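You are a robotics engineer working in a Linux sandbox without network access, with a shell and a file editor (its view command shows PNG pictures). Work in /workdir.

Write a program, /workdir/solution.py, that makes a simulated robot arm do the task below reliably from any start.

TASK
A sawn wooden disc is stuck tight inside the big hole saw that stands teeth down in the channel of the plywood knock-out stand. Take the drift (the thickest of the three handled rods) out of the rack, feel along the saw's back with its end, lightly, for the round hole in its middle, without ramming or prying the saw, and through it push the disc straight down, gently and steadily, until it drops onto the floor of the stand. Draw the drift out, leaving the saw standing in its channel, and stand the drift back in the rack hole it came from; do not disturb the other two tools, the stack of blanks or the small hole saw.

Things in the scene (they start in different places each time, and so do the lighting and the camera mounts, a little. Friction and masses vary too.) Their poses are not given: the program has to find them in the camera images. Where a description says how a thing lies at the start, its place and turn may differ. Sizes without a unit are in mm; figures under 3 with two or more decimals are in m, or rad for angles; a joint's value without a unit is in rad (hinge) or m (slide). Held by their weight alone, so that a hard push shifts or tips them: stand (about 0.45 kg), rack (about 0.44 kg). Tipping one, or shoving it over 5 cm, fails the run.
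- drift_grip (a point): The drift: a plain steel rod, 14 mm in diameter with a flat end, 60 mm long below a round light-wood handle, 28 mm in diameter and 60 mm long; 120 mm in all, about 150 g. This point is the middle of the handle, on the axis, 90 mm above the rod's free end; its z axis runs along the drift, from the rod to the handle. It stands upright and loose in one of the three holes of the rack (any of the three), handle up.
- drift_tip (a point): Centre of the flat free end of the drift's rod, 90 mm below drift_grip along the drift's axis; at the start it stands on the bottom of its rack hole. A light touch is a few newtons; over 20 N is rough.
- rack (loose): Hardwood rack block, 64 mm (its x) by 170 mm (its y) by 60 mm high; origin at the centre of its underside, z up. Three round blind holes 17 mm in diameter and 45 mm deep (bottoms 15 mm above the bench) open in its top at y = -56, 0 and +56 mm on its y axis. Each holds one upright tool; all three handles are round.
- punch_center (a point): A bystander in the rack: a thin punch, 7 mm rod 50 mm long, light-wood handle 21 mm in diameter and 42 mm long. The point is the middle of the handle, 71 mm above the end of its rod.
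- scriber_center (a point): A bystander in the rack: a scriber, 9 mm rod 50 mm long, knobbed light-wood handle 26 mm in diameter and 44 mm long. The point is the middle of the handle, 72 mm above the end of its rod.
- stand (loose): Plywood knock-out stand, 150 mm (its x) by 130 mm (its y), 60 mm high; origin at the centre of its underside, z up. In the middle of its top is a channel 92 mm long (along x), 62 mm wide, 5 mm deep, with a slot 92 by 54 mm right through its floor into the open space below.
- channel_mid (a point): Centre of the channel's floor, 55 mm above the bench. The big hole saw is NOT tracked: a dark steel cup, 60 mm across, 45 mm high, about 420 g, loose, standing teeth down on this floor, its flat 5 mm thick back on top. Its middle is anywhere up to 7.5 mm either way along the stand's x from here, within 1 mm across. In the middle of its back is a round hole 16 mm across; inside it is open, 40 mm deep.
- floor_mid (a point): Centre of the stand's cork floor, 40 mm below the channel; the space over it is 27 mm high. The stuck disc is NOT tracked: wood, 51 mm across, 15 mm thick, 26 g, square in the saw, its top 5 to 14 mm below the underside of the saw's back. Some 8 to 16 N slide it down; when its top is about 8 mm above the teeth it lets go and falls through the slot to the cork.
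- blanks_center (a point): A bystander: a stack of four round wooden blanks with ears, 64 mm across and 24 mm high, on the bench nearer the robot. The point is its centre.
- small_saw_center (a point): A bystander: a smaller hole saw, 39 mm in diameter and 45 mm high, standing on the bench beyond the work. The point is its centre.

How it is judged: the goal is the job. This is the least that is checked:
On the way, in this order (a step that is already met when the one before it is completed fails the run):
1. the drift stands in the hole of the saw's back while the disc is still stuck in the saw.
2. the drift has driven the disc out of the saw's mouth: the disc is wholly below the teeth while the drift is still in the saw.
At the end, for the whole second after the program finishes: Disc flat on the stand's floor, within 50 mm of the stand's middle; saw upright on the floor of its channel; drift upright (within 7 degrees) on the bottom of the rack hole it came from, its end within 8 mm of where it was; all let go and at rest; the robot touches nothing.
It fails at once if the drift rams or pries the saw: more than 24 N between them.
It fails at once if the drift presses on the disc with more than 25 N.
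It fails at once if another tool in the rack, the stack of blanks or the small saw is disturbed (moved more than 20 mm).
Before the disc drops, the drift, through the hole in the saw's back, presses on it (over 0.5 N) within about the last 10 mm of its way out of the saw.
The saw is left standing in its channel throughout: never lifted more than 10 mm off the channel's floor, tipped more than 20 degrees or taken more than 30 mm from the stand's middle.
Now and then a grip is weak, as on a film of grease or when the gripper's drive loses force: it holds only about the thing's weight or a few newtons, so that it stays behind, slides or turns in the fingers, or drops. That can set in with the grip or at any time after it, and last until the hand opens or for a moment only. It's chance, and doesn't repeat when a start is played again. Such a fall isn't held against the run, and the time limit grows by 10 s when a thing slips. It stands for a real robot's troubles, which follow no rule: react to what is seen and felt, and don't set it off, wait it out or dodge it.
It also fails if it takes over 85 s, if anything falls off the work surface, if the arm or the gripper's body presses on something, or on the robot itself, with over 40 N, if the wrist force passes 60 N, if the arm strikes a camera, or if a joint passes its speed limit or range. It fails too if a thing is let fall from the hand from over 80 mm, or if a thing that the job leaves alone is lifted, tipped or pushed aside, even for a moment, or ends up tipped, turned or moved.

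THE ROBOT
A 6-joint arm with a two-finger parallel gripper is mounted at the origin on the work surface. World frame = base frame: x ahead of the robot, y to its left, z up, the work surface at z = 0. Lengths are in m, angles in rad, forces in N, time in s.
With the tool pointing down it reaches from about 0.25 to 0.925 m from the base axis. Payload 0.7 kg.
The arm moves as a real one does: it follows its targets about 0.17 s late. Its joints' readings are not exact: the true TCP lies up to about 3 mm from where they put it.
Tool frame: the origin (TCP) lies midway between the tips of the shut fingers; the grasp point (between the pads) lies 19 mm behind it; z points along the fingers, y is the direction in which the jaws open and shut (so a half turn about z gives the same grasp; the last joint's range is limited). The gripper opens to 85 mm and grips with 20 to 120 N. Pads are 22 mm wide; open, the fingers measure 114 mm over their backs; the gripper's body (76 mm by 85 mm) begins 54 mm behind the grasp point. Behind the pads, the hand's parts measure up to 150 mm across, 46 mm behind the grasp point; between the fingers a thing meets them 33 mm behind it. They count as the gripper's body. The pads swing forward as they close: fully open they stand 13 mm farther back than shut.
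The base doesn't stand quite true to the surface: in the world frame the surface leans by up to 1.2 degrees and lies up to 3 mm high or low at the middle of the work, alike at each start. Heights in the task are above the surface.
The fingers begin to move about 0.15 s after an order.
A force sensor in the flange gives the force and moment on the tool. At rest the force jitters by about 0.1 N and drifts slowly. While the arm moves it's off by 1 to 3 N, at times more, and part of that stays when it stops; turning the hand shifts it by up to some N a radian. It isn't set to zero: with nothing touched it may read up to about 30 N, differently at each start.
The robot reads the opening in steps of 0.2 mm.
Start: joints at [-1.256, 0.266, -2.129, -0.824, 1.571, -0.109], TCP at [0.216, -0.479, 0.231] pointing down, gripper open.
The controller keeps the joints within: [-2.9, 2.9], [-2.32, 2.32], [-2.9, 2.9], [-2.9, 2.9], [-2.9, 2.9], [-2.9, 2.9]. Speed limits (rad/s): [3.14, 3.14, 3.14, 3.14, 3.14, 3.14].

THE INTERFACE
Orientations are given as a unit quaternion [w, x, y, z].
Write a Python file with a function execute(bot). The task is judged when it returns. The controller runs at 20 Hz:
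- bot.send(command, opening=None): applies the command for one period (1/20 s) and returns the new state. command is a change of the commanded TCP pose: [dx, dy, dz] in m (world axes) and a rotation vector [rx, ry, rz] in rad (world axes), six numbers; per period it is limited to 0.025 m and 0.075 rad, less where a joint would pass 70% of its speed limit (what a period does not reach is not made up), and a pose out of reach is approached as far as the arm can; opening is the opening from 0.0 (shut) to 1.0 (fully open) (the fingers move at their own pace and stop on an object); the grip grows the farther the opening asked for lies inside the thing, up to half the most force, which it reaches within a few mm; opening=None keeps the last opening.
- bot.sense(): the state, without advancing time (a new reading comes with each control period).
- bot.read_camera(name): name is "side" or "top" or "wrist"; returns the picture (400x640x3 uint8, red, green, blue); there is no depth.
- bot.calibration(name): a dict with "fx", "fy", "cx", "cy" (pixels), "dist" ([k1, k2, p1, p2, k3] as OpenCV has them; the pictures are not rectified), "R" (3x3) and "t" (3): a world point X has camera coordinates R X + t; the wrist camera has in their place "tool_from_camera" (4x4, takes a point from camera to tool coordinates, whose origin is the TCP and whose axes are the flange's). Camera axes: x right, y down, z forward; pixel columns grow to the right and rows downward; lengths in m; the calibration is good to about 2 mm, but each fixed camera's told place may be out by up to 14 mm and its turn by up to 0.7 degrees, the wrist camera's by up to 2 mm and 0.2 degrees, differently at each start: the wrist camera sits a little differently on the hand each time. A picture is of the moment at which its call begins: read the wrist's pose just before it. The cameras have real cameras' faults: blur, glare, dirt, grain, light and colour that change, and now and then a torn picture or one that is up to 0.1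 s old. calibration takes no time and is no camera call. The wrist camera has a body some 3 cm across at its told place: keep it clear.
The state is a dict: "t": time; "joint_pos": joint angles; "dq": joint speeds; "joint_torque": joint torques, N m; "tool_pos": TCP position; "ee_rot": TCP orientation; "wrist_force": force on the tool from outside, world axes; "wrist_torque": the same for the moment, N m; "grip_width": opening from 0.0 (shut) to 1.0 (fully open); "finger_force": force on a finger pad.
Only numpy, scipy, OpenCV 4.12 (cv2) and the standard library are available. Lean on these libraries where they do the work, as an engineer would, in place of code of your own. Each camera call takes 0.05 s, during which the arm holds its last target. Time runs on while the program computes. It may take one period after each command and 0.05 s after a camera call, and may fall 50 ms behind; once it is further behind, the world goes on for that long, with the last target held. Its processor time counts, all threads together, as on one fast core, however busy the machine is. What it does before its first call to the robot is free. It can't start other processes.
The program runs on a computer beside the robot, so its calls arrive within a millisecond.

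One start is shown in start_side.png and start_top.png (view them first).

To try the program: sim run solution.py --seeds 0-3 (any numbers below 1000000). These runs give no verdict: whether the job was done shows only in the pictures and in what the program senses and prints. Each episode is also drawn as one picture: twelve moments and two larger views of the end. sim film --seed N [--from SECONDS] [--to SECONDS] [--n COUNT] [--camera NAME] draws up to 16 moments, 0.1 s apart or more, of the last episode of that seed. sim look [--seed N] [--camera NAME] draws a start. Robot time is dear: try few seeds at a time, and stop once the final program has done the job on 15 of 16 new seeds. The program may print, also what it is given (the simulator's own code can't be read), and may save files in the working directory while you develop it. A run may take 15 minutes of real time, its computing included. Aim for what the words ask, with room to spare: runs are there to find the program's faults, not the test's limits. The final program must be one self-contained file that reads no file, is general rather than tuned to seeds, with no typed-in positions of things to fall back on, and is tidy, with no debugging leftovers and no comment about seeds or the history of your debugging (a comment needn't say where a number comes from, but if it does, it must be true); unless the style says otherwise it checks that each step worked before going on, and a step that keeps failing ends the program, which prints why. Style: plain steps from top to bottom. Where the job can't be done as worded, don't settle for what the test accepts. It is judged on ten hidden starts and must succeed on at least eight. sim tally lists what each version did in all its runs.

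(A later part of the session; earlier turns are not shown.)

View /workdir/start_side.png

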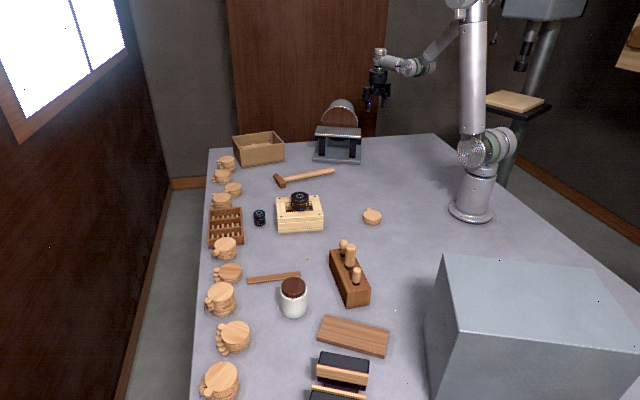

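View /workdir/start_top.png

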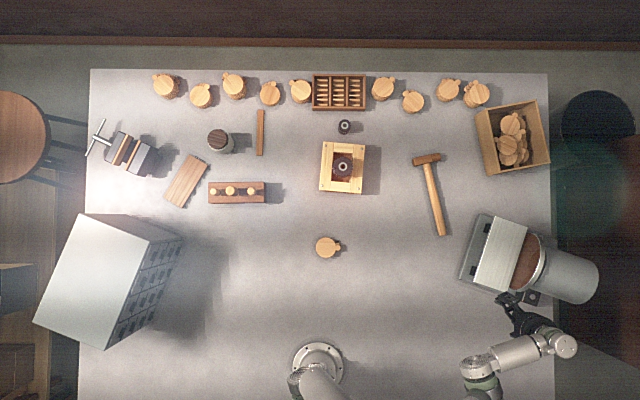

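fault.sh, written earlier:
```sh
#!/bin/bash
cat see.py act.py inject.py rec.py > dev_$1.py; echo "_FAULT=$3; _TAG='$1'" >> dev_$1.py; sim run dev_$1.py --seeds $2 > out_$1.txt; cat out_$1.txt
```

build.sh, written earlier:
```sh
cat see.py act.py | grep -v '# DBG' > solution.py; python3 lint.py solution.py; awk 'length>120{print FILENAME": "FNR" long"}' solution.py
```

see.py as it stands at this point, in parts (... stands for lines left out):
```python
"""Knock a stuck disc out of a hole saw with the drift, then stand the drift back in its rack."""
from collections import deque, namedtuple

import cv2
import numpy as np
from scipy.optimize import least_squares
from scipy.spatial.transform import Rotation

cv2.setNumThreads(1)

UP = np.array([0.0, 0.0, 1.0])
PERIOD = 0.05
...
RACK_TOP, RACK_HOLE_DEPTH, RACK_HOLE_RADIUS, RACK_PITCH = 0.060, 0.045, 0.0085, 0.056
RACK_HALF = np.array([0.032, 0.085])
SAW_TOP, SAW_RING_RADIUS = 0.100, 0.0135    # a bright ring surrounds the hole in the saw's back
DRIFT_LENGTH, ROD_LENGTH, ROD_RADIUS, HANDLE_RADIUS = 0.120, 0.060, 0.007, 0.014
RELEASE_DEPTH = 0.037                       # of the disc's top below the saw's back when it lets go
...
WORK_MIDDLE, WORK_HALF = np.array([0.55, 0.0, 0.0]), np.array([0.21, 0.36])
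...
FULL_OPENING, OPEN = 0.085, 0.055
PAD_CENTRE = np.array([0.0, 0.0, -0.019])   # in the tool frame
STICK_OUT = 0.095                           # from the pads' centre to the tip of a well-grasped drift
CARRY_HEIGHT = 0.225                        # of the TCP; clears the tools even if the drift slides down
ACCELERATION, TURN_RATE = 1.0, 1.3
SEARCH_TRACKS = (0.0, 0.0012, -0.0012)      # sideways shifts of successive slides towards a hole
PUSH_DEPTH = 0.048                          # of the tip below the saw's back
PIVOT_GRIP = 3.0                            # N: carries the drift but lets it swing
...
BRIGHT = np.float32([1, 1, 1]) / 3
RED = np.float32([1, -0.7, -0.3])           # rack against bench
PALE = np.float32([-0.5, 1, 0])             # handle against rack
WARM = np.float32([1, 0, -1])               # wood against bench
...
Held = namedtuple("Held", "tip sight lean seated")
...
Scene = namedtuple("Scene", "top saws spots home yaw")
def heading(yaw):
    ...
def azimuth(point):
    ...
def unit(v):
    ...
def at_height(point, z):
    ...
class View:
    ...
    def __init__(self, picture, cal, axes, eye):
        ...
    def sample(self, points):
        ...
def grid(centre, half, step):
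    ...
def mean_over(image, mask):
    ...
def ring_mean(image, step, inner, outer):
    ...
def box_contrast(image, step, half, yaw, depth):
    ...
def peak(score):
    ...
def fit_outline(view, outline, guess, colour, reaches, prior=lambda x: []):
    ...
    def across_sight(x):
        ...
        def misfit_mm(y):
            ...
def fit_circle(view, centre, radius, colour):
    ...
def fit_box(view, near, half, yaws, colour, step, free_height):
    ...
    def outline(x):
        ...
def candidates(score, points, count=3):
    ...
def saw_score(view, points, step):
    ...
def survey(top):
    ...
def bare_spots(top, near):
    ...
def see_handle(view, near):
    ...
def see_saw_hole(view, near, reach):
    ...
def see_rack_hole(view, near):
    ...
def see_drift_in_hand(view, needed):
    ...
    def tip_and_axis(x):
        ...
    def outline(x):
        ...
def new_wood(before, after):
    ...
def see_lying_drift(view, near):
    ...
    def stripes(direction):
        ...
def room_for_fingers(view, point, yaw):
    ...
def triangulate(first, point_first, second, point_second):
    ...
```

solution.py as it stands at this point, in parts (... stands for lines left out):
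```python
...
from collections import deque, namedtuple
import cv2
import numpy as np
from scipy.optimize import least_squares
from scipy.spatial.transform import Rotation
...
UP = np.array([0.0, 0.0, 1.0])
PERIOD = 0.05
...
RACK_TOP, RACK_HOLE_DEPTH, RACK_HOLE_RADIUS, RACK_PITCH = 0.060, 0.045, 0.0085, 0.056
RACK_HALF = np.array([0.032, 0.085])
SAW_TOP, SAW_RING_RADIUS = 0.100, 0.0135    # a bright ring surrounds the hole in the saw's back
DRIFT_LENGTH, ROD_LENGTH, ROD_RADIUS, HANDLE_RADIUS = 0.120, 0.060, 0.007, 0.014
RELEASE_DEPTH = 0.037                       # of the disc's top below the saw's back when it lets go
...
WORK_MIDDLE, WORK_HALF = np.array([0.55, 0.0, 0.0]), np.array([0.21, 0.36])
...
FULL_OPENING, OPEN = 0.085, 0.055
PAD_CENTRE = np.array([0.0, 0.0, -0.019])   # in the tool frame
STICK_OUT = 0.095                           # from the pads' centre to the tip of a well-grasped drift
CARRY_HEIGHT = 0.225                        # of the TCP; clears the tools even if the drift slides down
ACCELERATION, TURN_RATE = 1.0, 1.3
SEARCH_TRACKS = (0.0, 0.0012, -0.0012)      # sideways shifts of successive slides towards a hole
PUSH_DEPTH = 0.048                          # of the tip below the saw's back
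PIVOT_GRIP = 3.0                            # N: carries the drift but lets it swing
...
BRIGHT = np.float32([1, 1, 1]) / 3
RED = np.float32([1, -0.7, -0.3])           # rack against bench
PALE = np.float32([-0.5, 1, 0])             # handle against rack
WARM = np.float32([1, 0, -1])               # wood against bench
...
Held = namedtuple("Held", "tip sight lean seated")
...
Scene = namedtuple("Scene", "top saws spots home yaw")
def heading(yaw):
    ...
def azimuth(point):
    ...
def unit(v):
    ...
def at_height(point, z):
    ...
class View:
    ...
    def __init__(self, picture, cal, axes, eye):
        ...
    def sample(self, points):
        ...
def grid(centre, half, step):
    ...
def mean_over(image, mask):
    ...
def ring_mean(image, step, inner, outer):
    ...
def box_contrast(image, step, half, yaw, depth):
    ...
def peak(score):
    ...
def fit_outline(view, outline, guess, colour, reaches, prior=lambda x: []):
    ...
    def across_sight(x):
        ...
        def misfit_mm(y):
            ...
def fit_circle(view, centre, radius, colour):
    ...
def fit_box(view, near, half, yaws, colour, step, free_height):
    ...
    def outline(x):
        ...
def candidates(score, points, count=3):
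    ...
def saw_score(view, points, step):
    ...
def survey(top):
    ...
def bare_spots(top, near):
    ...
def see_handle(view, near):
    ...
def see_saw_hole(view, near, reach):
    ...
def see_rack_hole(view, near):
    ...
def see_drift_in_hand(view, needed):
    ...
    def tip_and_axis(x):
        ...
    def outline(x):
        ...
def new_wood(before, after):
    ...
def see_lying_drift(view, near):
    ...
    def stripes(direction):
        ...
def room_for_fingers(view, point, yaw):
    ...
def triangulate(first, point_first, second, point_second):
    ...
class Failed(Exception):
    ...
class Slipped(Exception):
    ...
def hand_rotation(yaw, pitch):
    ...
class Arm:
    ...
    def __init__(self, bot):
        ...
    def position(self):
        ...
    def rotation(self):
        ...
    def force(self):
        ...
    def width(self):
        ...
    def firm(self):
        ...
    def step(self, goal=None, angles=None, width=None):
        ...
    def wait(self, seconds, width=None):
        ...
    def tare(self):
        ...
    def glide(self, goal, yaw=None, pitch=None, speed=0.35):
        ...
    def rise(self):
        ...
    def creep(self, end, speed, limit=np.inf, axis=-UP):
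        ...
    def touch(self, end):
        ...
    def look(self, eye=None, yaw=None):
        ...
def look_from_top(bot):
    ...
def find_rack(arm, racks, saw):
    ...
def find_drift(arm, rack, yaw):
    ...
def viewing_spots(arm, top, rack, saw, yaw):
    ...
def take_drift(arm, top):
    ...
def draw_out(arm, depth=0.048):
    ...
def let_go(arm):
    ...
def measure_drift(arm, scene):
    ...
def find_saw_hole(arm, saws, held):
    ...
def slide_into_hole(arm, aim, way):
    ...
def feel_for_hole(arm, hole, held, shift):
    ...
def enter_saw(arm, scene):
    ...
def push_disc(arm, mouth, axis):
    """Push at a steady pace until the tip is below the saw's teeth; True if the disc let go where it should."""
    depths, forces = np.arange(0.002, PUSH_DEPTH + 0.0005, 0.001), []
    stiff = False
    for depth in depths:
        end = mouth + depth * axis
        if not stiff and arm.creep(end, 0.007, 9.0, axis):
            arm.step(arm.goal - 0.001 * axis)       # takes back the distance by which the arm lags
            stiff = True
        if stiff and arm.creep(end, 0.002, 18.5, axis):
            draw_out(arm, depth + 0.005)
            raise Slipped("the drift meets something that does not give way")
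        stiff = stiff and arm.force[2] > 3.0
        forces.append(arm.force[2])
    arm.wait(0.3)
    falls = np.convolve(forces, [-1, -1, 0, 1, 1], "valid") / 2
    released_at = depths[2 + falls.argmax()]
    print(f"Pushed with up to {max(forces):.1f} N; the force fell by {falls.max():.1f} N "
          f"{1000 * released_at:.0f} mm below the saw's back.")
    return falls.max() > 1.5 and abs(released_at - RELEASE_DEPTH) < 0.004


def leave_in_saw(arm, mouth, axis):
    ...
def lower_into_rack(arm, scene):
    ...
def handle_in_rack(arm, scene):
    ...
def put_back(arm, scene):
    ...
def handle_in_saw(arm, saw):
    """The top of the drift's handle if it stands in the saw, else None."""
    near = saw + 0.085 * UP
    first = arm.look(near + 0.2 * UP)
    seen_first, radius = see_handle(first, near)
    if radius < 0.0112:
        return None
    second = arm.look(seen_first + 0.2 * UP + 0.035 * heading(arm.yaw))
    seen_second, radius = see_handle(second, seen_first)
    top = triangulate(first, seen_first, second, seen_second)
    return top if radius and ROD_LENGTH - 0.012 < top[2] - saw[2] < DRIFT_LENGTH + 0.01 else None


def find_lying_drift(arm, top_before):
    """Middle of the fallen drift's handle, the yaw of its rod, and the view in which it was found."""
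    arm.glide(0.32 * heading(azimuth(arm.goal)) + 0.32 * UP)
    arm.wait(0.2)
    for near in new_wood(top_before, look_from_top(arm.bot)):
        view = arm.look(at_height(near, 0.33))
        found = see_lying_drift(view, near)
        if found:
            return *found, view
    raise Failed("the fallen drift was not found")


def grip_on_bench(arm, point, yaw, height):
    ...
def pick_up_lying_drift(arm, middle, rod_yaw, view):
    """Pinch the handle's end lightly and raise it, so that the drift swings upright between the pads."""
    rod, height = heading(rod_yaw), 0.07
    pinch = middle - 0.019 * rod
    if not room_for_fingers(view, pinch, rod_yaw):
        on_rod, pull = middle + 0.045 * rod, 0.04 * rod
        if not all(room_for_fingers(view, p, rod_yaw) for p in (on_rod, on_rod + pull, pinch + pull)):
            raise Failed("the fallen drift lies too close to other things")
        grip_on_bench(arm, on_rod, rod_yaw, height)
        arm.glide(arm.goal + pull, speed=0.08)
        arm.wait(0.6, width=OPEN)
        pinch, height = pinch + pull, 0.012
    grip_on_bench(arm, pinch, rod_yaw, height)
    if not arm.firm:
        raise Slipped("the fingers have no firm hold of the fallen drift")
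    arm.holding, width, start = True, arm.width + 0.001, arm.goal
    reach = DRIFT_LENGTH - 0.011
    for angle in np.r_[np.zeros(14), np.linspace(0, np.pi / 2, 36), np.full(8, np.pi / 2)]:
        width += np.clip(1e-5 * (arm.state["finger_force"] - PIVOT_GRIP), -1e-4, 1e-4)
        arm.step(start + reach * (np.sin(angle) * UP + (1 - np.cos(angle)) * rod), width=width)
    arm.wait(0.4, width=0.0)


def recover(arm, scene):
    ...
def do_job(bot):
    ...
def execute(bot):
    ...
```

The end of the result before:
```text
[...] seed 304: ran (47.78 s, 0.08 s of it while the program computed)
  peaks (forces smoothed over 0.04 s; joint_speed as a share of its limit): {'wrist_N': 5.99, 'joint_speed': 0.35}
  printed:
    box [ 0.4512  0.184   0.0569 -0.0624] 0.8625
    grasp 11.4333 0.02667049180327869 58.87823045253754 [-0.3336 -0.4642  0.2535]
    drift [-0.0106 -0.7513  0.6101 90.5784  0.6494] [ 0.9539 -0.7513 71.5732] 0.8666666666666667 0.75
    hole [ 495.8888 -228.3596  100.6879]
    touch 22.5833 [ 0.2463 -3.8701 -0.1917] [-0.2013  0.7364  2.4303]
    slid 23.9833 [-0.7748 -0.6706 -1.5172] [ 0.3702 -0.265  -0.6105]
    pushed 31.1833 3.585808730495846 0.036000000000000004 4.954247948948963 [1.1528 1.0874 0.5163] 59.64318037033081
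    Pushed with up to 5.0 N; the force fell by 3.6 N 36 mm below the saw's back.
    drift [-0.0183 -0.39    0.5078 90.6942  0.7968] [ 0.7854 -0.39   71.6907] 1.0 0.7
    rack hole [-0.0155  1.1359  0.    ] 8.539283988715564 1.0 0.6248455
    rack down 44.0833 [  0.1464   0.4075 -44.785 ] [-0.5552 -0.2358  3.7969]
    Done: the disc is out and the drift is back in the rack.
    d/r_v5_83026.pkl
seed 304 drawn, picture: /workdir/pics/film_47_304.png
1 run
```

```bash
cd /workdir; ./fault.sh behind 114 "('draw_out',0.3,'drop',1.6)" >/dev/null & ./fault.sh slide 115 "('push_disc',2.6,'drop',2.0)" >/dev/null & ./fault.sh drop 116 "('find_saw_hole',0.2,'drop',0.4)" >/dev/null; wait; cat out_behind.txt out_slide.txt out_drop.txt | grep -v '    saw\|box\|drawn\|handle \['
```

```text
seed 114: ran (54.39 s, 0.09 s of it while the program computed)
  peaks (forces smoothed over 0.04 s; joint_speed as a share of its limit): {'wrist_N': 3.99, 'joint_speed': 0.26}
  printed:
    grasp 10.3917 0.02667049180327869 58.73363971710205 [-0.4275  0.0554  0.6043]
    FAULT on 10.6917
    FAULT off 12.3417
    Setback: the drift has left the fingers.
    grasp 18.3417 0.02667049180327869 58.72317731380463 [-0.5331 -0.1017  0.594 ]
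    drift [ 0.1098 -1.3267  0.5551 99.3203  0.5967] [ 1.0719 -1.3267 80.3156] 1.0 0.7
    hole [617.6632  53.5425  99.6996]
    touch 29.0417 [ 0.2415 -3.8596  1.0415] [-0.395  -0.0076  2.7429]
    slid 30.5917 [-0.4503 -0.4399 -1.7201] [ 0.4499 -0.4144  0.8094]
    pushed 37.6917 3.902331993870588 0.036000000000000004 5.304954750064535 [0.7676 0.6024 0.5975] 60.15304148197174
    Pushed with up to 5.3 N; the force fell by 3.9 N 36 mm below the saw's back.
    drift [  0.1406  -0.9238   0.3687 100.4994   0.5544] [ 0.7873 -0.9238 81.4973] 1.0 0.85
    rack hole [0.7537 1.2358 0.    ] 8.307475664510429 1.0 0.770741
    rack down 50.7417 [  0.0849  -0.3393 -44.3937] [-0.8139 -0.2539  2.6894]
    Done: the disc is out and the drift is back in the rack.
    d/r_behind_35898.pkl
1 run
seed 115: ran (51.72 s, 0.17 s of it while the program computed)
  peaks (forces smoothed over 0.04 s; joint_speed as a share of its limit): {'wrist_N': 4.05, 'joint_speed': 0.44}
  printed:
    grasp 9.9417 0.02667049180327869 58.6373108625412 [-0.5948  0.1599  0.0386]
    drift [-0.0757 -0.8414  0.4099 95.6163 -0.1007] [ 0.6083 -0.8414 76.6139] 1.0 1.0
    hole [538.2612 203.2182  98.294 ]
    touch 22.0417 [ 0.2508 -3.8933 -1.0825] [-0.3405  0.0876  3.0303]
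    slid 23.5917 [-0.9308 -0.8075 -1.5534] [0.3472 0.2924 0.0095]
    FAULT on 26.1917
    FAULT off 28.2417
    pushed 30.6917 1.9752151572228065 0.020000000000000004 4.085959085804693 [1.5636 2.1106 3.595 ] 58.80361497402191
    Pushed with up to 4.1 N; the force fell by 2.0 N 20 mm below the saw's back.
    Setback: the grip gave way during the push.
    in saw [0.5439 0.1992 0.2054]
    grasp 38.4917 0.025980737704918037 58.62282156944275 [-0.0955 -0.2354  0.7988]
    drift [ -0.0015   2.7987  -3.6665 124.0318   0.2356] [ -7.9326   2.7987 104.778 ] 0.5333333333333333 0.85
    drift [ -0.0146   5.7065  -0.629  115.1874   0.0265] [-1.279   5.7065 96.1804] 0.8666666666666667 0.4
    drift [  0.0368   4.9437  -1.6301 117.1927  -0.0266] [-3.2967  4.9437 98.1453] 0.9666666666666667 0.4
    drift [  0.0176   2.5449  -3.2192 121.5005   1.0273] [ -6.805    2.5449 102.3088] 0.3 1.0
    drift [ -0.1232   2.8625  -2.6443 119.9195   1.0281] [ -5.6553   2.8625 100.7918] 0.3 1.0
    drift [  0.1857   1.3895  -5.9404 134.4733   1.0161] [-13.7303   1.3895 114.7513] 0.5 0.8
    Stopped: the drift cannot be made out in the fingers.
    d/r_slide_88716.pkl
1 run
seed 116: ran (22.85 s, 0.15 s of it while the program computed)
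  peaks (forces smoothed over 0.04 s; joint_speed as a share of its limit): {'wrist_N': 2.69, 'joint_speed': 0.32}
  printed:
    grasp 11.3417 0.02667049180327869 58.98418128490448 [-0.0636 -0.4987  0.1109]
    drift [ 0.0842 -1.3123 -0.2478 95.7654  1.0115] [-0.33   -1.3123 76.7645] 0.8333333333333334 0.9
    drift [-0.0932 -0.7666  0.8029 93.3958  0.0159] [ 1.2154 -0.7666 74.3867] 1.0 0.9
    FAULT on 17.1917
    FAULT off 17.6417
    Setback: the drift has left the fingers.
    new wood [(array([0.422, 0.032, 0.014]), np.float32(0.18771888)), (array([0.37 , 0.24 , 0.014]), np.float32(0.024246737))]
    lying [0.4345 0.0152 0.014 ] 0.48764143055669684 0.095784426 0.006289959
    Stopped: the fallen drift lies too close to other things.
    d/r_drop_54523.pkl
1 run
```

```bash
cd /workdir; python3 -c "
import pickle,cv2,numpy as np
D=pickle.load(open('d/r_slide_88716.pkl','rb')); S=[s for s in D['shots'] if s[0]=='wrist' and s[1]['t']>30]; print([round(s[1]['t'],1) for s in S])
E=pickle.load(open('d/r_drop_54523.pkl','rb'))['shots']
cv2.imwrite('m.png',np.vstack([np.hstack([S[0][2],S[1][2]]),np.hstack([S[4][2],E[-1][2]])])[...,::-1])
"; sim film --seed 115 --from 25.5 --to 40 --n 12 --camera wrist
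```

View /workdir/m.png

```text
[33.9, 34.9, 41.4, 41.5, 41.6, 41.7, 41.8, 43.3, 43.4, 43.5, 43.6, 43.7, 45.1, 45.2, 45.3, 45.4, 45.5, 46.9, 47.0, 47.1, 47.2, 47.3, 48.2, 48.3, 48.4, 48.5, 48.6, 49.9, 50.0, 50.1, 50.2, 50.3]
picture: /workdir/pics/part_2_115.png
```

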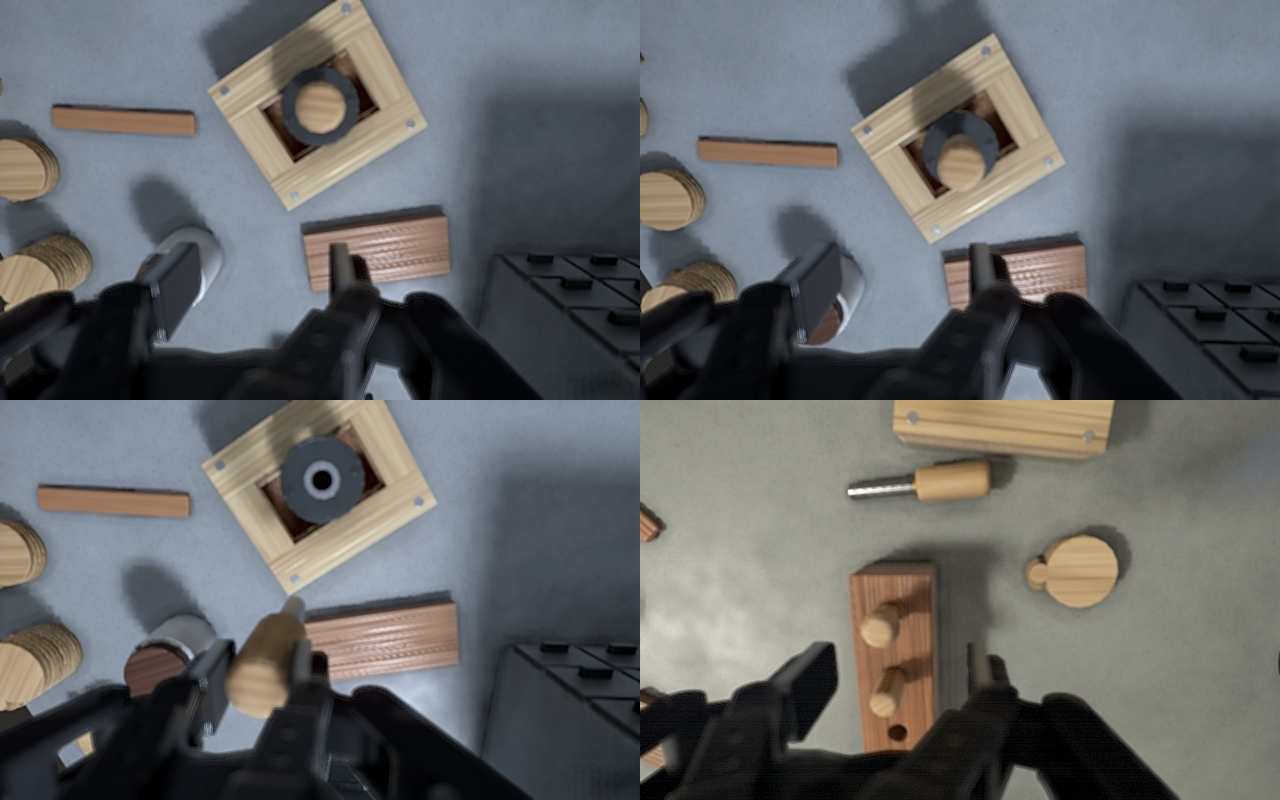

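```bash
cd /workdir; python3 - <<'E'
def rep(a,b):
    global s
    assert a in s,a
    s=s.replace(a,b)
s=open('act.py').read()
a=s.index("    near = saw + 0.085 * UP"); b=s.index("def find_lying_drift")
s=s[:a]+'''    # The two views are so close together that the handle stays against the saw's dark back in both.
    near, aside = saw + 0.085 * UP, 0.012 * heading(arm.yaw)
    sightings = []
    for eye in (near + 0.19 * UP - aside, near + 0.19 * UP + aside):
        view = arm.look(eye)
        centre, radius = see_handle(view, near)
        if radius < 0.011:
            return None
        sightings += [view, centre]
    top = triangulate(*sightings)
    print('in saw', top)  # DBG
    return top if ROD_LENGTH - 0.012 < top[2] - saw[2] < DRIFT_LENGTH + 0.01 else None


'''+s[b:]
rep('''        on_rod, pull = middle + 0.045 * rod, 0.04 * rod
        if not all(room_for_fingers(view, p, rod_yaw) for p in (on_rod, on_rod + pull, pinch + pull)):
            raise Failed("the fallen drift lies too close to other things")
        grip_on_bench(arm, on_rod, rod_yaw, height)
        arm.glide(arm.goal + pull, speed=0.08)
        arm.wait(0.6, width=OPEN)
        pinch, height = pinch + pull, 0.012
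''','''        # Pull it clear by its rod first.
        for pull, hold in product((0.04, 0.07, 0.1), (0.045, 0.078)):
            track = [middle + (hold + s) * rod for s in np.arange(0, pull + 0.001, 0.01)]
            if all(room_for_fingers(view, p, rod_yaw) for p in [*track, pinch + pull * rod]):
                break
        else:
            raise Failed("the fallen drift lies too close to other things")
        grip_on_bench(arm, track[0], rod_yaw, height)
        arm.glide(arm.goal + pull * rod + 0.002 * UP, speed=0.1)
        arm.wait(0.6, width=OPEN)
        pinch, height = pinch + pull * rod, 0.012
''')
open('act.py','w').write(s)
s=open('see.py').read()
rep("import deque, namedtuple\n","import deque, namedtuple\nfrom itertools import product\n")
open('see.py','w').write(s)
E
sh build.sh; ./fault.sh slide 115 "('push_disc',2.6,'drop',2.0)" >/dev/null & ./fault.sh drop 116 "('find_saw_hole',0.2,'drop',0.4)" >/dev/null; wait; cat out_slide.txt out_drop.txt | grep -v '    saw\|box\|drawn'
```

```text
undefined set() unused {'execute', '__init__', '_'}
seed 115: stopped at 84.54 s: the program stopped with an error, or used up its computing time (84.54 s, 0.09 s of it while the program computed)
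  peaks (forces smoothed over 0.04 s; joint_speed as a share of its limit): {'wrist_N': 5.7, 'joint_speed': 0.44}
  printed:
    Traceback (most recent call last):
      File "/workdir/dev_slide.py", line 912, in execute
        try: _execute(r)
             ~~~~~~~~^^^
      File "/workdir/dev_slide.py", line 895, in execute
        def execute(bot): _ex2(_Faulty(bot))
                          ~~~~^^^^^^^^^^^^^^
      File "/workdir/dev_slide.py", line 868, in execute
        do_job(bot)
        ~~~~~~^^^^^
      File "/workdir/dev_slide.py", line 858, in do_job
        put_back(arm, scene)
        ~~~~~~~~^^^^^^^^^^^^
      File "/workdir/dev_slide.py", line 721, in put_back
        lower_into_rack(arm, scene)
        ~~~~~~~~~~~~~~~^^^^^^^^^^^^
      File "/workdir/dev_slide.py", line 703, in lower_into_rack
        let_go(arm)
        ~~~~~~^^^^^
      File "/workdir/dev_slide.py", line 544, in let_go
        arm.wait(0.6, width=OPEN)
        ~~~~~~~~^^^^^^^^^^^^^^^^^
      File "/workdir/dev_slide.py", line 413, in wait
        self.step(width=width)
        ~~~~~~~~~^^^^^^^^^^^^^
      File "/workdir/dev_slide.py", line 405, in step
        self.state = self.bot.send(np.r_[move, (self.rotation * before.inv()).as_rotvec()],
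                     ~~~~~~~~~~~~~^^^^^^^^^^^^^^^^^^^^^^^^^^^^^^^^^^^^^^^^^^^^^^^^^^^^^^^^^
      File "/workdir/dev_slide.py", line 893, in send
        return s.b.send(c,opening)
               ~~~~~~~~^^^^^^^^^^^
      File "/workdir/dev_slide.py", line 902, in send
        if s.log and s.log[-1]['t']>84.5: raise SystemError('late')
                                          ^^^^^^^^^^^^^^^^^^^^^^^^^
    SystemError: late
    handle [-0.093   0.4892  0.    ] 10.970044927175415 0.8541666666666666 0.2586999
    handle [-0.52    0.9595  0.    ] 13.508631997211344 0.8958333333333334 0.20393252
    handle [-0.568   0.7682  0.    ] 8.88730453124635 0.9583333333333334 0.24613166
    grasp 9.9417 0.02667049180327869 58.6373108625412 [-0.5948  0.1599  0.0386]
    drift [-0.0757 -0.8414  0.4099 95.6163 -0.1007] [ 0.6083 -0.8414 76.6139] 1.0 1.0
    hole [538.2612 203.2182  98.294 ]
    touch 22.0417 [ 0.2508 -3.8933 -1.0825] [-0.3405  0.0876  3.0303]
    slid 23.5917 [-0.9308 -0.8075 -1.5534] [0.3472 0.2924 0.0095]
    FAULT on 26.1917
    FAULT off 28.2417
    pushed 30.6917 1.9752151572228065 0.020000000000000004 4.085959085804693 [1.5636 2.1106 3.595 ] 58.80361497402191
    Pushed with up to 4.1 N; the force fell by 2.0 N 20 mm below the saw's back.
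    Setback: the grip gave way during the push.
    handle [1.0166 0.8209 0.    ] 13.569221568318184 1.0 0.23685765
    handle [ 4.3245 -0.8729  0.    ] 16.513023805419035 0.625 0.19683194
    in saw [0.5407 0.202  0.186 ]
    grasp 38.4417 0.02667049180327869 58.698511719703674 [-0.0374 -0.4998  0.5108]
    drift [ 0.0282  1.8099  0.2211 96.9861 -0.1   ] [ 0.4024  1.8099 77.9854] 1.0 0.6
    hole [538.2683 203.2008  98.4922]
    touch 46.7417 [ 0.4062 -3.9094  3.2858] [-0.7442  0.5429  4.0042]
    touch 50.9917 [ 0.1518 -3.8059  0.0625] [-0.4628  0.2965  2.5812]
    slid 52.5417 [-0.2685 -1.0428 -1.5413] [0.7509 0.658  0.3853]
    pushed 59.6417 0.6287842230665536 0.011000000000000001 1.080978962709424 [-0.8685  1.5447  1.0099] 59.89832103252411
    Pushed with up to 1.1 N; the force fell by 0.6 N 11 mm below the saw's back.
    Setback: the grip gave way during the push.
    handle [0.8315 3.5343 0.    ] 12.047435340447976 1.0 0.29083776
    handle [-0.2536  0.2712  0.    ] 11.971556019139005 0.9583333333333334 0.25997496
    in saw [0.5382 0.2033 0.1522]
    grasp 70.0917 0.02667049180327869 58.879995346069336 [ 0.1523 -0.3055  0.8546]
    drift [-0.0997  0.0635  0.257  90.3471 -0.1011] [ 0.3054  0.0635 71.3462] 1.0 0.9
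    rack hole [0.3328 0.7815 0.    ] 8.093497883299024 0.7291666666666666 0.74833155
    rack down 84.2417 [  0.324    0.1452 -48.1134] [-0.883   0.7367  2.767 ]
    d/r_slide_88716.pkl
1 run
seed 116: ran (21.39 s, 0.14 s of it while the program computed)
  peaks (forces smoothed over 0.04 s; joint_speed as a share of its limit): {'wrist_N': 2.79, 'joint_speed': 0.32}
  printed:
    handle [1.2327 1.9244 0.    ] 9.576037811990762 0.9375 0.19838977
    handle [0.5741 1.1796 0.    ] 8.305592985482349 0.7916666666666666 0.23027396
    handle [-0.171  1.129  0.   ] 13.232057891010474 0.875 0.21689224
    grasp 11.3333 0.02667049180327869 58.97688388824463 [-0.0668 -0.5004  0.1115]
    drift [ 0.0649 -1.298   0.0364 94.8786  1.0009] [ 0.1252 -1.298  75.8786] 0.9 0.9
    FAULT on 15.7833
    FAULT off 16.2333
    Setback: the drift has left the fingers.
    new wood [(array([0.338, 0.024, 0.014]), np.float32(0.18146019)), (array([0.374, 0.236, 0.014]), np.float32(0.021637572))]
    lying [0.3342 0.0036 0.014 ] 0.26680264116463187 0.09726405 0.00340724
    Stopped: the fallen drift lies too close to other things.
    d/r_drop_54523.pkl
1 run
```

```bash
cd /workdir; python3 - <<'E'
def rep(a,b):
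    global s
    assert a in s,a
    s=s.replace(a,b)
s=open('act.py').read()
rep('''    return top if ROD_LENGTH - 0.012 < top[2] - saw[2] < DRIFT_LENGTH + 0.01 else None
''','''    lowest = saw[2] + DRIFT_LENGTH - ROD_LENGTH
    return at_height(top, max(top[2], lowest)) if lowest - 0.02 < top[2] < lowest + ROD_LENGTH + 0.01 else None
''')
rep('''True if the disc let go where it should."""''','''True if the disc is out.

    It is out if it let go at the depth at which it should, or if nothing was in the way at all.
    """''')
rep("    return falls.max() > 1.5 and abs(released_at - RELEASE_DEPTH) < 0.004","    return np.ptp(forces) < 1.8 or (falls.max() > 1.5 and abs(released_at - RELEASE_DEPTH) < 0.004)")
open('act.py','w').write(s)
import pickle,cv2,numpy as np
E=pickle.load(open('d/r_drop_54523.pkl','rb'))['shots']
cv2.imwrite('m.png',np.hstack([E[-2][2],E[-1][2]])[...,::-1])
E
sh build.sh
```

View /workdir/m.png

```text
undefined set() unused {'__init__', 'execute', '_'}
```

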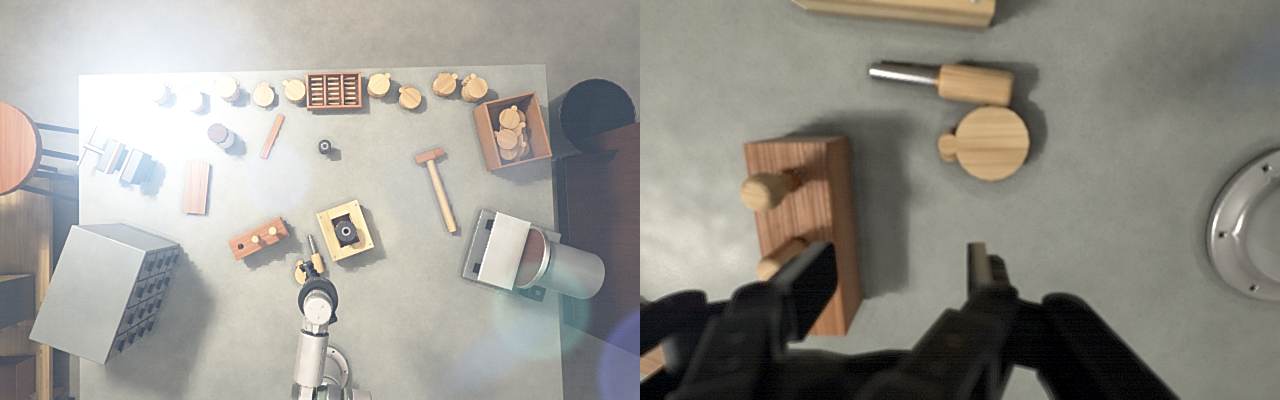

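```bash
cd /workdir; md5sum solution.py; for r in 400-403 404-407; do sim run solution.py --seeds $r | grep -v 'drawn\|printed'; done
```

```text
f9f994971cf7e7e8e6b0cbf34f192930  solution.py
seed 400: ran (46.48 s, 0.08 s of it while the program computed)
  peaks (forces smoothed over 0.04 s; joint_speed as a share of its limit): {'wrist_N': 5.76, 'joint_speed': 0.31}
    Pushed with up to 4.2 N; the force fell by 3.7 N 36 mm below the saw's back.
    Done: the disc is out and the drift is back in the rack.
seed 401: ran (49.42 s, 0.07 s of it while the program computed)
  peaks (forces smoothed over 0.04 s; joint_speed as a share of its limit): {'wrist_N': 4.04, 'joint_speed': 0.34}
    Pushed with up to 3.8 N; the force fell by 2.5 N 36 mm below the saw's back.
    Done: the disc is out and the drift is back in the rack.
seed 402: ran (48.38 s, 0.07 s of it while the program computed)
  peaks (forces smoothed over 0.04 s; joint_speed as a share of its limit): {'wrist_N': 4.06, 'joint_speed': 0.37}
    Pushed with up to 5.7 N; the force fell by 4.1 N 36 mm below the saw's back.
    Done: the disc is out and the drift is back in the rack.
seed 403: ran (46.03 s, 0.08 s of it while the program computed)
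  peaks (forces smoothed over 0.04 s; joint_speed as a share of its limit): {'wrist_N': 5.18, 'joint_speed': 0.3}
    Pushed with up to 5.0 N; the force fell by 4.4 N 36 mm below the saw's back.
    Done: the disc is out and the drift is back in the rack.
4 run
seed 404: ran (49.23 s, 0.08 s of it while the program computed)
  peaks (forces smoothed over 0.04 s; joint_speed as a share of its limit): {'wrist_N': 4.33, 'joint_speed': 0.28}
    Pushed with up to 4.1 N; the force fell by 3.5 N 35 mm below the saw's back.
    Done: the disc is out and the drift is back in the rack.
seed 405: ran (49.99 s, 0.09 s of it while the program computed)
  peaks (forces smoothed over 0.04 s; joint_speed as a share of its limit): {'wrist_N': 5.86, 'joint_speed': 0.31}
    Pushed with up to 5.6 N; the force fell by 3.9 N 36 mm below the saw's back.
    Done: the disc is out and the drift is back in the rack.
seed 406: ran (46.54 s, 0.09 s of it while the program computed)
  peaks (forces smoothed over 0.04 s; joint_speed as a share of its limit): {'wrist_N': 5.23, 'joint_speed': 0.31}
    Pushed with up to 3.8 N; the force fell by 2.9 N 36 mm below the saw's back.
    Done: the disc is out and the drift is back in the rack.
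seed 407: ran (46.18 s, 0.08 s of it while the program computed)
  peaks (forces smoothed over 0.04 s; joint_speed as a share of its limit): {'wrist_N': 4.71, 'joint_speed': 0.38}
    Pushed with up to 5.9 N; the force fell by 4.8 N 36 mm below the saw's back.
    Done: the disc is out and the drift is back in the rack.
4 run
```

```bash
cd /workdir; for r in 408-411 412-415; do sim run solution.py --seeds $r | grep -v 'drawn\|printed'; done; sim tally | tail -8
python3 - <<'E'
import cv2,glob,numpy as np
ims=[cv2.resize(cv2.imread(glob.glob(f'pics/film_*_{s}.png')[0])[675:],None,fx=.42,fy=.42,interpolation=cv2.INTER_AREA) for s in range(400,416)]
cv2.imwrite('m.png',np.vstack([np.hstack(ims[i:i+4]) for i in range(0,16,4)]))
E
```

View /workdir/m.png

```text
seed 408: ran (46.99 s, 0.09 s of it while the program computed)
  peaks (forces smoothed over 0.04 s; joint_speed as a share of its limit): {'wrist_N': 3.99, 'joint_speed': 0.27}
    Pushed with up to 5.3 N; the force fell by 3.8 N 36 mm below the saw's back.
    Done: the disc is out and the drift is back in the rack.
seed 409: ran (48.28 s, 0.08 s of it while the program computed)
  peaks (forces smoothed over 0.04 s; joint_speed as a share of its limit): {'wrist_N': 5.64, 'joint_speed': 0.32}
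    Pushed with up to 5.4 N; the force fell by 3.7 N 36 mm below the saw's back.
    Done: the disc is out and the drift is back in the rack.
seed 410: ran (46.33 s, 0.07 s of it while the program computed)
  peaks (forces smoothed over 0.04 s; joint_speed as a share of its limit): {'wrist_N': 5.06, 'joint_speed': 0.34}
    Pushed with up to 4.6 N; the force fell by 3.5 N 36 mm below the saw's back.
    Done: the disc is out and the drift is back in the rack.
seed 411: ran (46.48 s, 0.07 s of it while the program computed)
  peaks (forces smoothed over 0.04 s; joint_speed as a share of its limit): {'wrist_N': 4.99, 'joint_speed': 0.35}
    Pushed with up to 4.7 N; the force fell by 3.4 N 36 mm below the saw's back.
    Done: the disc is out and the drift is back in the rack.
4 run
seed 412: ran (46.33 s, 0.07 s of it while the program computed)
  peaks (forces smoothed over 0.04 s; joint_speed as a share of its limit): {'wrist_N': 4.11, 'joint_speed': 0.24}
    Pushed with up to 6.1 N; the force fell by 4.0 N 36 mm below the saw's back.
    Done: the disc is out and the drift is back in the rack.
seed 413: ran (45.98 s, 0.08 s of it while the program computed)
  peaks (forces smoothed over 0.04 s; joint_speed as a share of its limit): {'wrist_N': 4.3, 'joint_speed': 0.37}
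    Pushed with up to 5.3 N; the force fell by 3.9 N 37 mm below the saw's back.
    Done: the disc is out and the drift is back in the rack.
seed 414: ran (47.89 s, 0.09 s of it while the program computed)
  peaks (forces smoothed over 0.04 s; joint_speed as a share of its limit): {'wrist_N': 5.15, 'joint_speed': 0.32}
    Pushed with up to 5.3 N; the force fell by 5.0 N 36 mm below the saw's back.
    Done: the disc is out and the drift is back in the rack.
seed 415: ran (46.23 s, 0.07 s of it while the program computed)
  peaks (forces smoothed over 0.04 s; joint_speed as a share of its limit): {'wrist_N': 4.1, 'joint_speed': 0.28}
    Pushed with up to 5.6 N; the force fell by 4.0 N 36 mm below the saw's back.
    Done: the disc is out and the drift is back in the rack.
4 run
version 20, dev.py: 1 runs, on seeds 304; peak wrist force 6 N, highest fall 15 mm, largest shift of a thing to be left alone 1 mm
version 21, dev.py: 1 runs, on seeds 304; peak wrist force 6 N, highest fall 19 mm, largest shift of a thing to be left alone 2 mm
version 22, dev_drop.py: 1 runs, on seeds 116; peak wrist force 3 N, highest fall 120 mm, largest shift of a thing to be left alone 256 mm
version 23, dev_behind.py: 1 runs, on seeds 114; peak wrist force 4 N, highest fall 20 mm, largest shift of a thing to be left alone 1 mm
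version 24, dev_slide.py: 1 runs, on seeds 115; peak wrist force 4 N, highest fall 0 mm, largest shift of a thing to be left alone 200 mm
version 25, dev_drop.py: 1 runs, on seeds 116; peak wrist force 3 N, highest fall 100 mm, largest shift of a thing to be left alone 276 mm
version 26, dev_slide.py: 1 runs, on seeds 115; peak wrist force 6 N, highest fall 20 mm, largest shift of a thing to be left alone 1 mm
version 27, solution.py as it stands: 16 runs, on seeds 400-415; peak wrist force 6 N, highest fall 20 mm, largest shift of a thing to be left alone 2 mm
```

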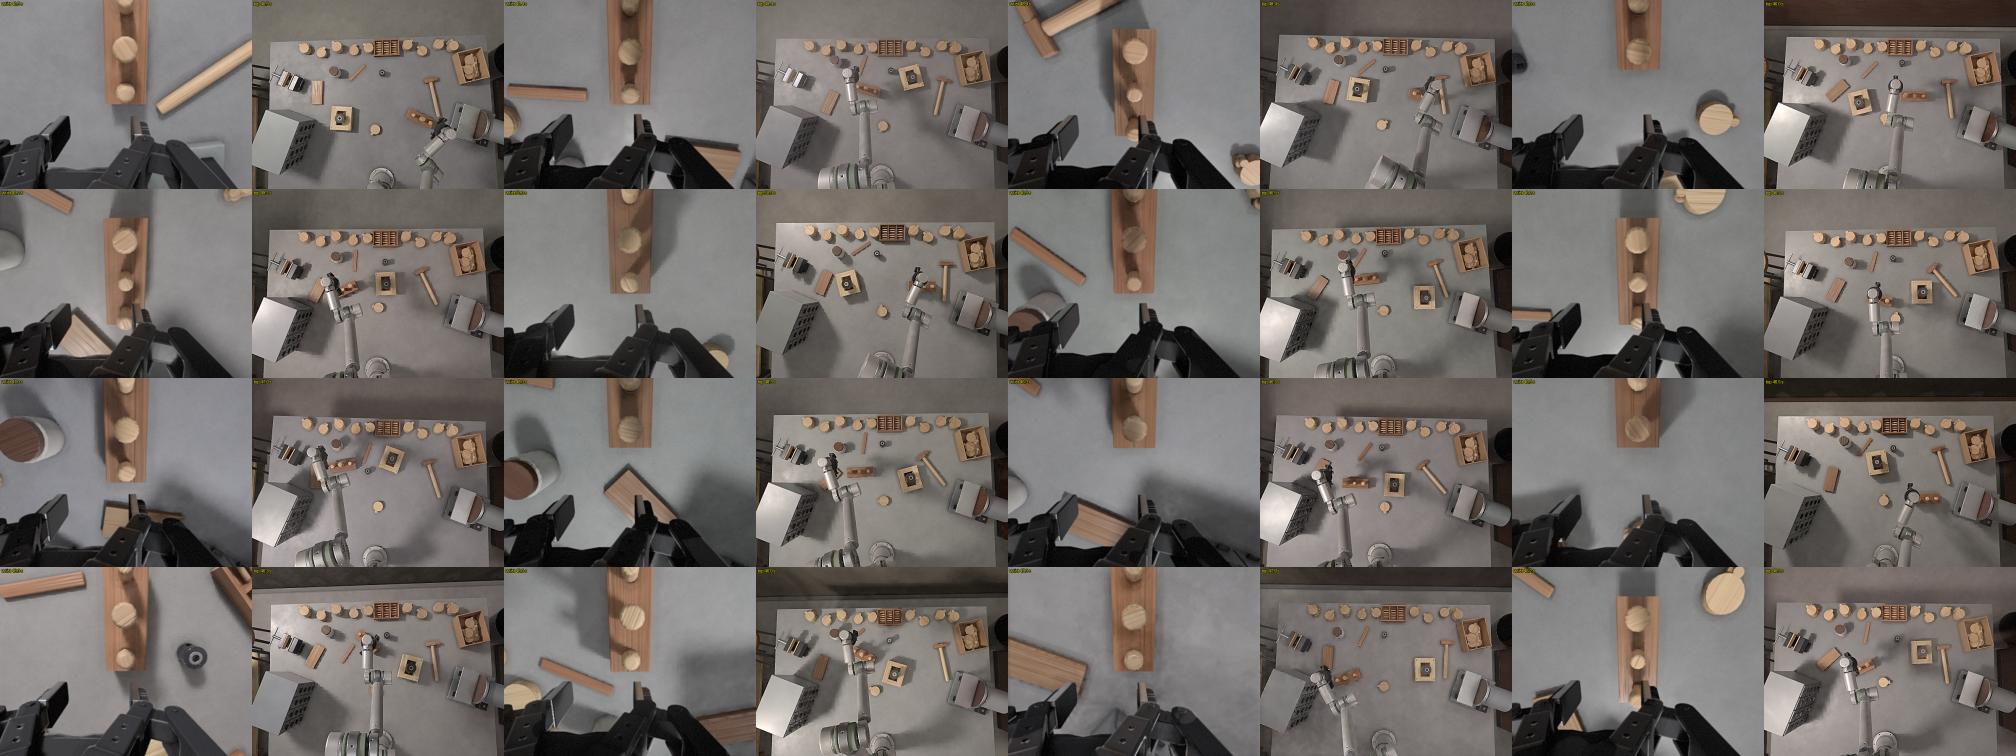

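```bash
cd /workdir; md5sum solution.py; grep -n -i 'seed\|dbg\|debug\|open(\|print' solution.py; wc -l solution.py; sed -n '312,470p' solution.py; sim tally | cut -c1-170
```

```text
f9f994971cf7e7e8e6b0cbf34f192930  solution.py
333:    prints = (point + np.arange(-0.016, 0.0161, 0.002)[:, None, None] * heading(yaw)
335:    return all(np.mean(view.sample(prints + rise * UP) @ WARM > bench + 0.2) < 0.01 for rise in (0.01, 0.04))
656:    print(f"Pushed with up to {max(forces):.1f} N; the force fell by {falls.max():.1f} N "
849:            print(f"Setback: {slip}.")
857:        print("Done: the disc is out and the drift is back in the rack.")
859:        print(f"Stopped: {why}.")
859 solution.py
def see_lying_drift(view, near):
    """Middle of the handle of a drift that lies on the bench and the yaw of its rod, or None."""
    step, half = 0.002, np.array([(DRIFT_LENGTH - ROD_LENGTH) / 2, HANDLE_RADIUS])
    found = fit_box(view, near, half, np.radians(np.arange(0, 180, 6)), WARM, step, free_height=False)
    if found is None:
        return None
    middle, yaw = found

    def stripes(direction):
        strip = (middle + np.arange(0.04, 0.08, step)[:, None, None] * heading(direction)
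                 + np.arange(-0.012, 0.0121, 0.001)[:, None] * heading(direction + np.pi / 2))
        across = np.median(view.sample(strip), 0)
        return np.median(abs(np.diff(across, axis=0)))

    return middle, max(yaw, yaw + np.pi, key=stripes)


def room_for_fingers(view, point, yaw):
    """Whether no wood stands where the open fingers would come down on both sides of point."""
    bench = np.median(view.sample(grid(point, 0.12, 0.004)) @ WARM)
    across = np.r_[np.arange(-0.05, -0.021, 0.002), np.arange(0.022, 0.051, 0.002)]
    prints = (point + np.arange(-0.016, 0.0161, 0.002)[:, None, None] * heading(yaw)
              + across[:, None] * heading(yaw + np.pi / 2))
    return all(np.mean(view.sample(prints + rise * UP) @ WARM > bench + 0.2) < 0.01 for rise in (0.01, 0.04))


def triangulate(first, point_first, second, point_second):
    """Where the lines of sight through a point of each view meet."""
    rays = np.array([point_first - first.eye, point_second - second.eye])
    along = np.linalg.lstsq(rays.T * [1, -1], second.eye - first.eye, rcond=None)[0]
    return second.eye + along[1] * rays[1]


# ---------------------------------------------------------------- moving

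class Failed(Exception):
    """A step cannot be made to work."""


class Slipped(Exception):
    """The drift has moved in the fingers, or left them."""


def hand_rotation(yaw, pitch):
    """Fingers down, the tool's x axis towards yaw, then pitched about the jaws' axis."""
    return Rotation.from_euler("yxz", [pitch, np.pi, yaw])


class Arm:
    """Keeps the commanded pose and the latest state."""

    def __init__(self, bot):
        self.bot, self.cal = bot, bot.calibration("wrist")
        self.mount = np.asarray(self.cal["tool_from_camera"])
        self.state = bot.sense()
        ahead = Rotation.from_quat(self.state["ee_rot"], scalar_first=True).apply([1, 0, 0])
        self.goal, self.yaw, self.pitch = self.position, np.arctan2(ahead[1], ahead[0]), 0.0
        self.zero = self.state["wrist_force"]
        self.holding = False

    @property
    def position(self):
        return np.array(self.state["tool_pos"])

    @property
    def rotation(self):
        return hand_rotation(self.yaw, self.pitch)

    @property
    def force(self):
        return self.state["wrist_force"] - self.zero

    @property
    def width(self):
        return FULL_OPENING * self.state["grip_width"]

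    @property
    def firm(self):
        return self.state["finger_force"] > 30 and abs(self.width - 2 * HANDLE_RADIUS) < 0.004

    def step(self, goal=None, angles=None, width=None):
        move, before = np.zeros(3), self.rotation
        if goal is not None:
            move, self.goal = goal - self.goal, goal
        if angles is not None:
            self.yaw, self.pitch = angles
        self.state = self.bot.send(np.r_[move, (self.rotation * before.inv()).as_rotvec()],
                                   None if width is None else width / FULL_OPENING)
        if self.holding and self.width < 1.5 * HANDLE_RADIUS:
            self.holding = False
            raise Slipped("the drift has left the fingers")

    def wait(self, seconds, width=None):
        for _ in range(round(seconds / PERIOD)):
            self.step(width=width)

    def tare(self):
        readings = []
        for _ in range(4):
            self.step()
            readings.append(self.state["wrist_force"])
        self.zero = np.mean(readings, 0)

    def glide(self, goal, yaw=None, pitch=None, speed=0.35):
        """A smooth straight move."""
        start, angles = self.goal, np.array([self.yaw, self.pitch])
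        turn = np.array([self.yaw if yaw is None else yaw, self.pitch if pitch is None else pitch]) - angles
        way = np.linalg.norm(goal - start)
        seconds = max(1.5 * way / speed, np.sqrt(6 * way / ACCELERATION), 1.5 * np.linalg.norm(turn) / TURN_RATE)
        for u in np.linspace(0, 1, int(seconds / PERIOD) + 2)[1:]:
            u = u * u * (3 - 2 * u)
            self.step(start + u * (goal - start), angles + u * turn)

    def rise(self):
        """Straight up to the carrying height, with the hand upright."""
        self.glide(at_height(self.goal, max(self.goal[2], CARRY_HEIGHT)), pitch=0.0)

    def creep(self, end, speed, limit=np.inf, axis=-UP):
        """Go to end at a steady speed along axis; True if stopped short by over limit newtons from below."""
        while (end - self.position) @ axis > 0:
            if self.force[2] > limit:
                return True
            if np.linalg.norm(self.goal - self.position) > 0.02:
                raise Failed("the arm does not follow its command")
            off = end - self.position
            self.step(self.goal + speed * PERIOD * axis + 0.03 * (off - axis * (off @ axis)))
        return False

    def touch(self, end):
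        """Creep down towards end; True once resting lightly on something."""
        while self.creep(end, 0.002, 1.5):
            self.step(self.goal + 0.00015 * UP)
            self.wait(0.25)
            if self.force[2] > 2.0:
                return True
            self.zero = self.state["wrist_force"]
        return False

    def look(self, eye=None, yaw=None):
        """A wrist picture at rest, after bringing the camera to eye."""
        if eye is not None:
            yaw = self.yaw if yaw is None else yaw
            self.glide(eye - hand_rotation(yaw, 0).apply(self.mount[:3, 3]), yaw, 0.0)
        self.wait(0.45)
        state = self.bot.sense()
        hand = Rotation.from_quat(state["ee_rot"], scalar_first=True).as_matrix()
        return View(self.bot.read_camera("wrist"), self.cal, hand @ self.mount[:3, :3],
                    state["tool_pos"] + hand @ self.mount[:3, 3])


def look_from_top(bot):
    cal = bot.calibration("top")
    picture = np.median([bot.read_camera("top") for _ in range(3)], 0)
    axes = np.asarray(cal["R"]).T
    return View(picture, cal, axes, -axes @ cal["t"])


# ---------------------------------------------------------------- the steps of the job

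versions 1-15: 31 runs
version 16, dev_behind.py: 1 runs, on seeds 113; peak wrist force 7 N, highest fall 20 mm, largest shift of a thing to be left alone 1 mm
version 17, solution.py: 4 runs, on seeds 200-203; peak wrist force 5 N, highest fall 23 mm, largest shift of a thing to be left alone 2 mm
version 18, chk.py: 1 runs, on seeds 202; peak wrist force 5 N, highest fall 16 mm, largest shift of a thing to be left alone 1 mm
version 19, solution.py: 8 runs, on seeds 300-307; peak wrist force 6 N, highest fall 22 mm, largest shift of a thing to be left alone 2 mm
version 20, dev.py: 1 runs, on seeds 304; peak wrist force 6 N, highest fall 15 mm, largest shift of a thing to be left alone 1 mm
version 21, dev.py: 1 runs, on seeds 304; peak wrist force 6 N, highest fall 19 mm, largest shift of a thing to be left alone 2 mm
version 22, dev_drop.py: 1 runs, on seeds 116; peak wrist force 3 N, highest fall 120 mm, largest shift of a thing to be left alone 256 mm
version 23, dev_behind.py: 1 runs, on seeds 114; peak wrist force 4 N, highest fall 20 mm, largest shift of a thing to be left alone 1 mm
version 24, dev_slide.py: 1 runs, on seeds 115; peak wrist force 4 N, highest fall 0 mm, largest shift of a thing to be left alone 200 mm
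version 25, dev_drop.py: 1 runs, on seeds 116; peak wrist force 3 N, highest fall 100 mm, largest shift of a thing to be left alone 276 mm
version 26, dev_slide.py: 1 runs, on seeds 115; peak wrist force 6 N, highest fall 20 mm, largest shift of a thing to be left alone 1 mm
version 27, solution.py as it stands: 16 runs, on seeds 400-415; peak wrist force 6 N, highest fall 20 mm, largest shift of a thing to be left alone 2 mm
```

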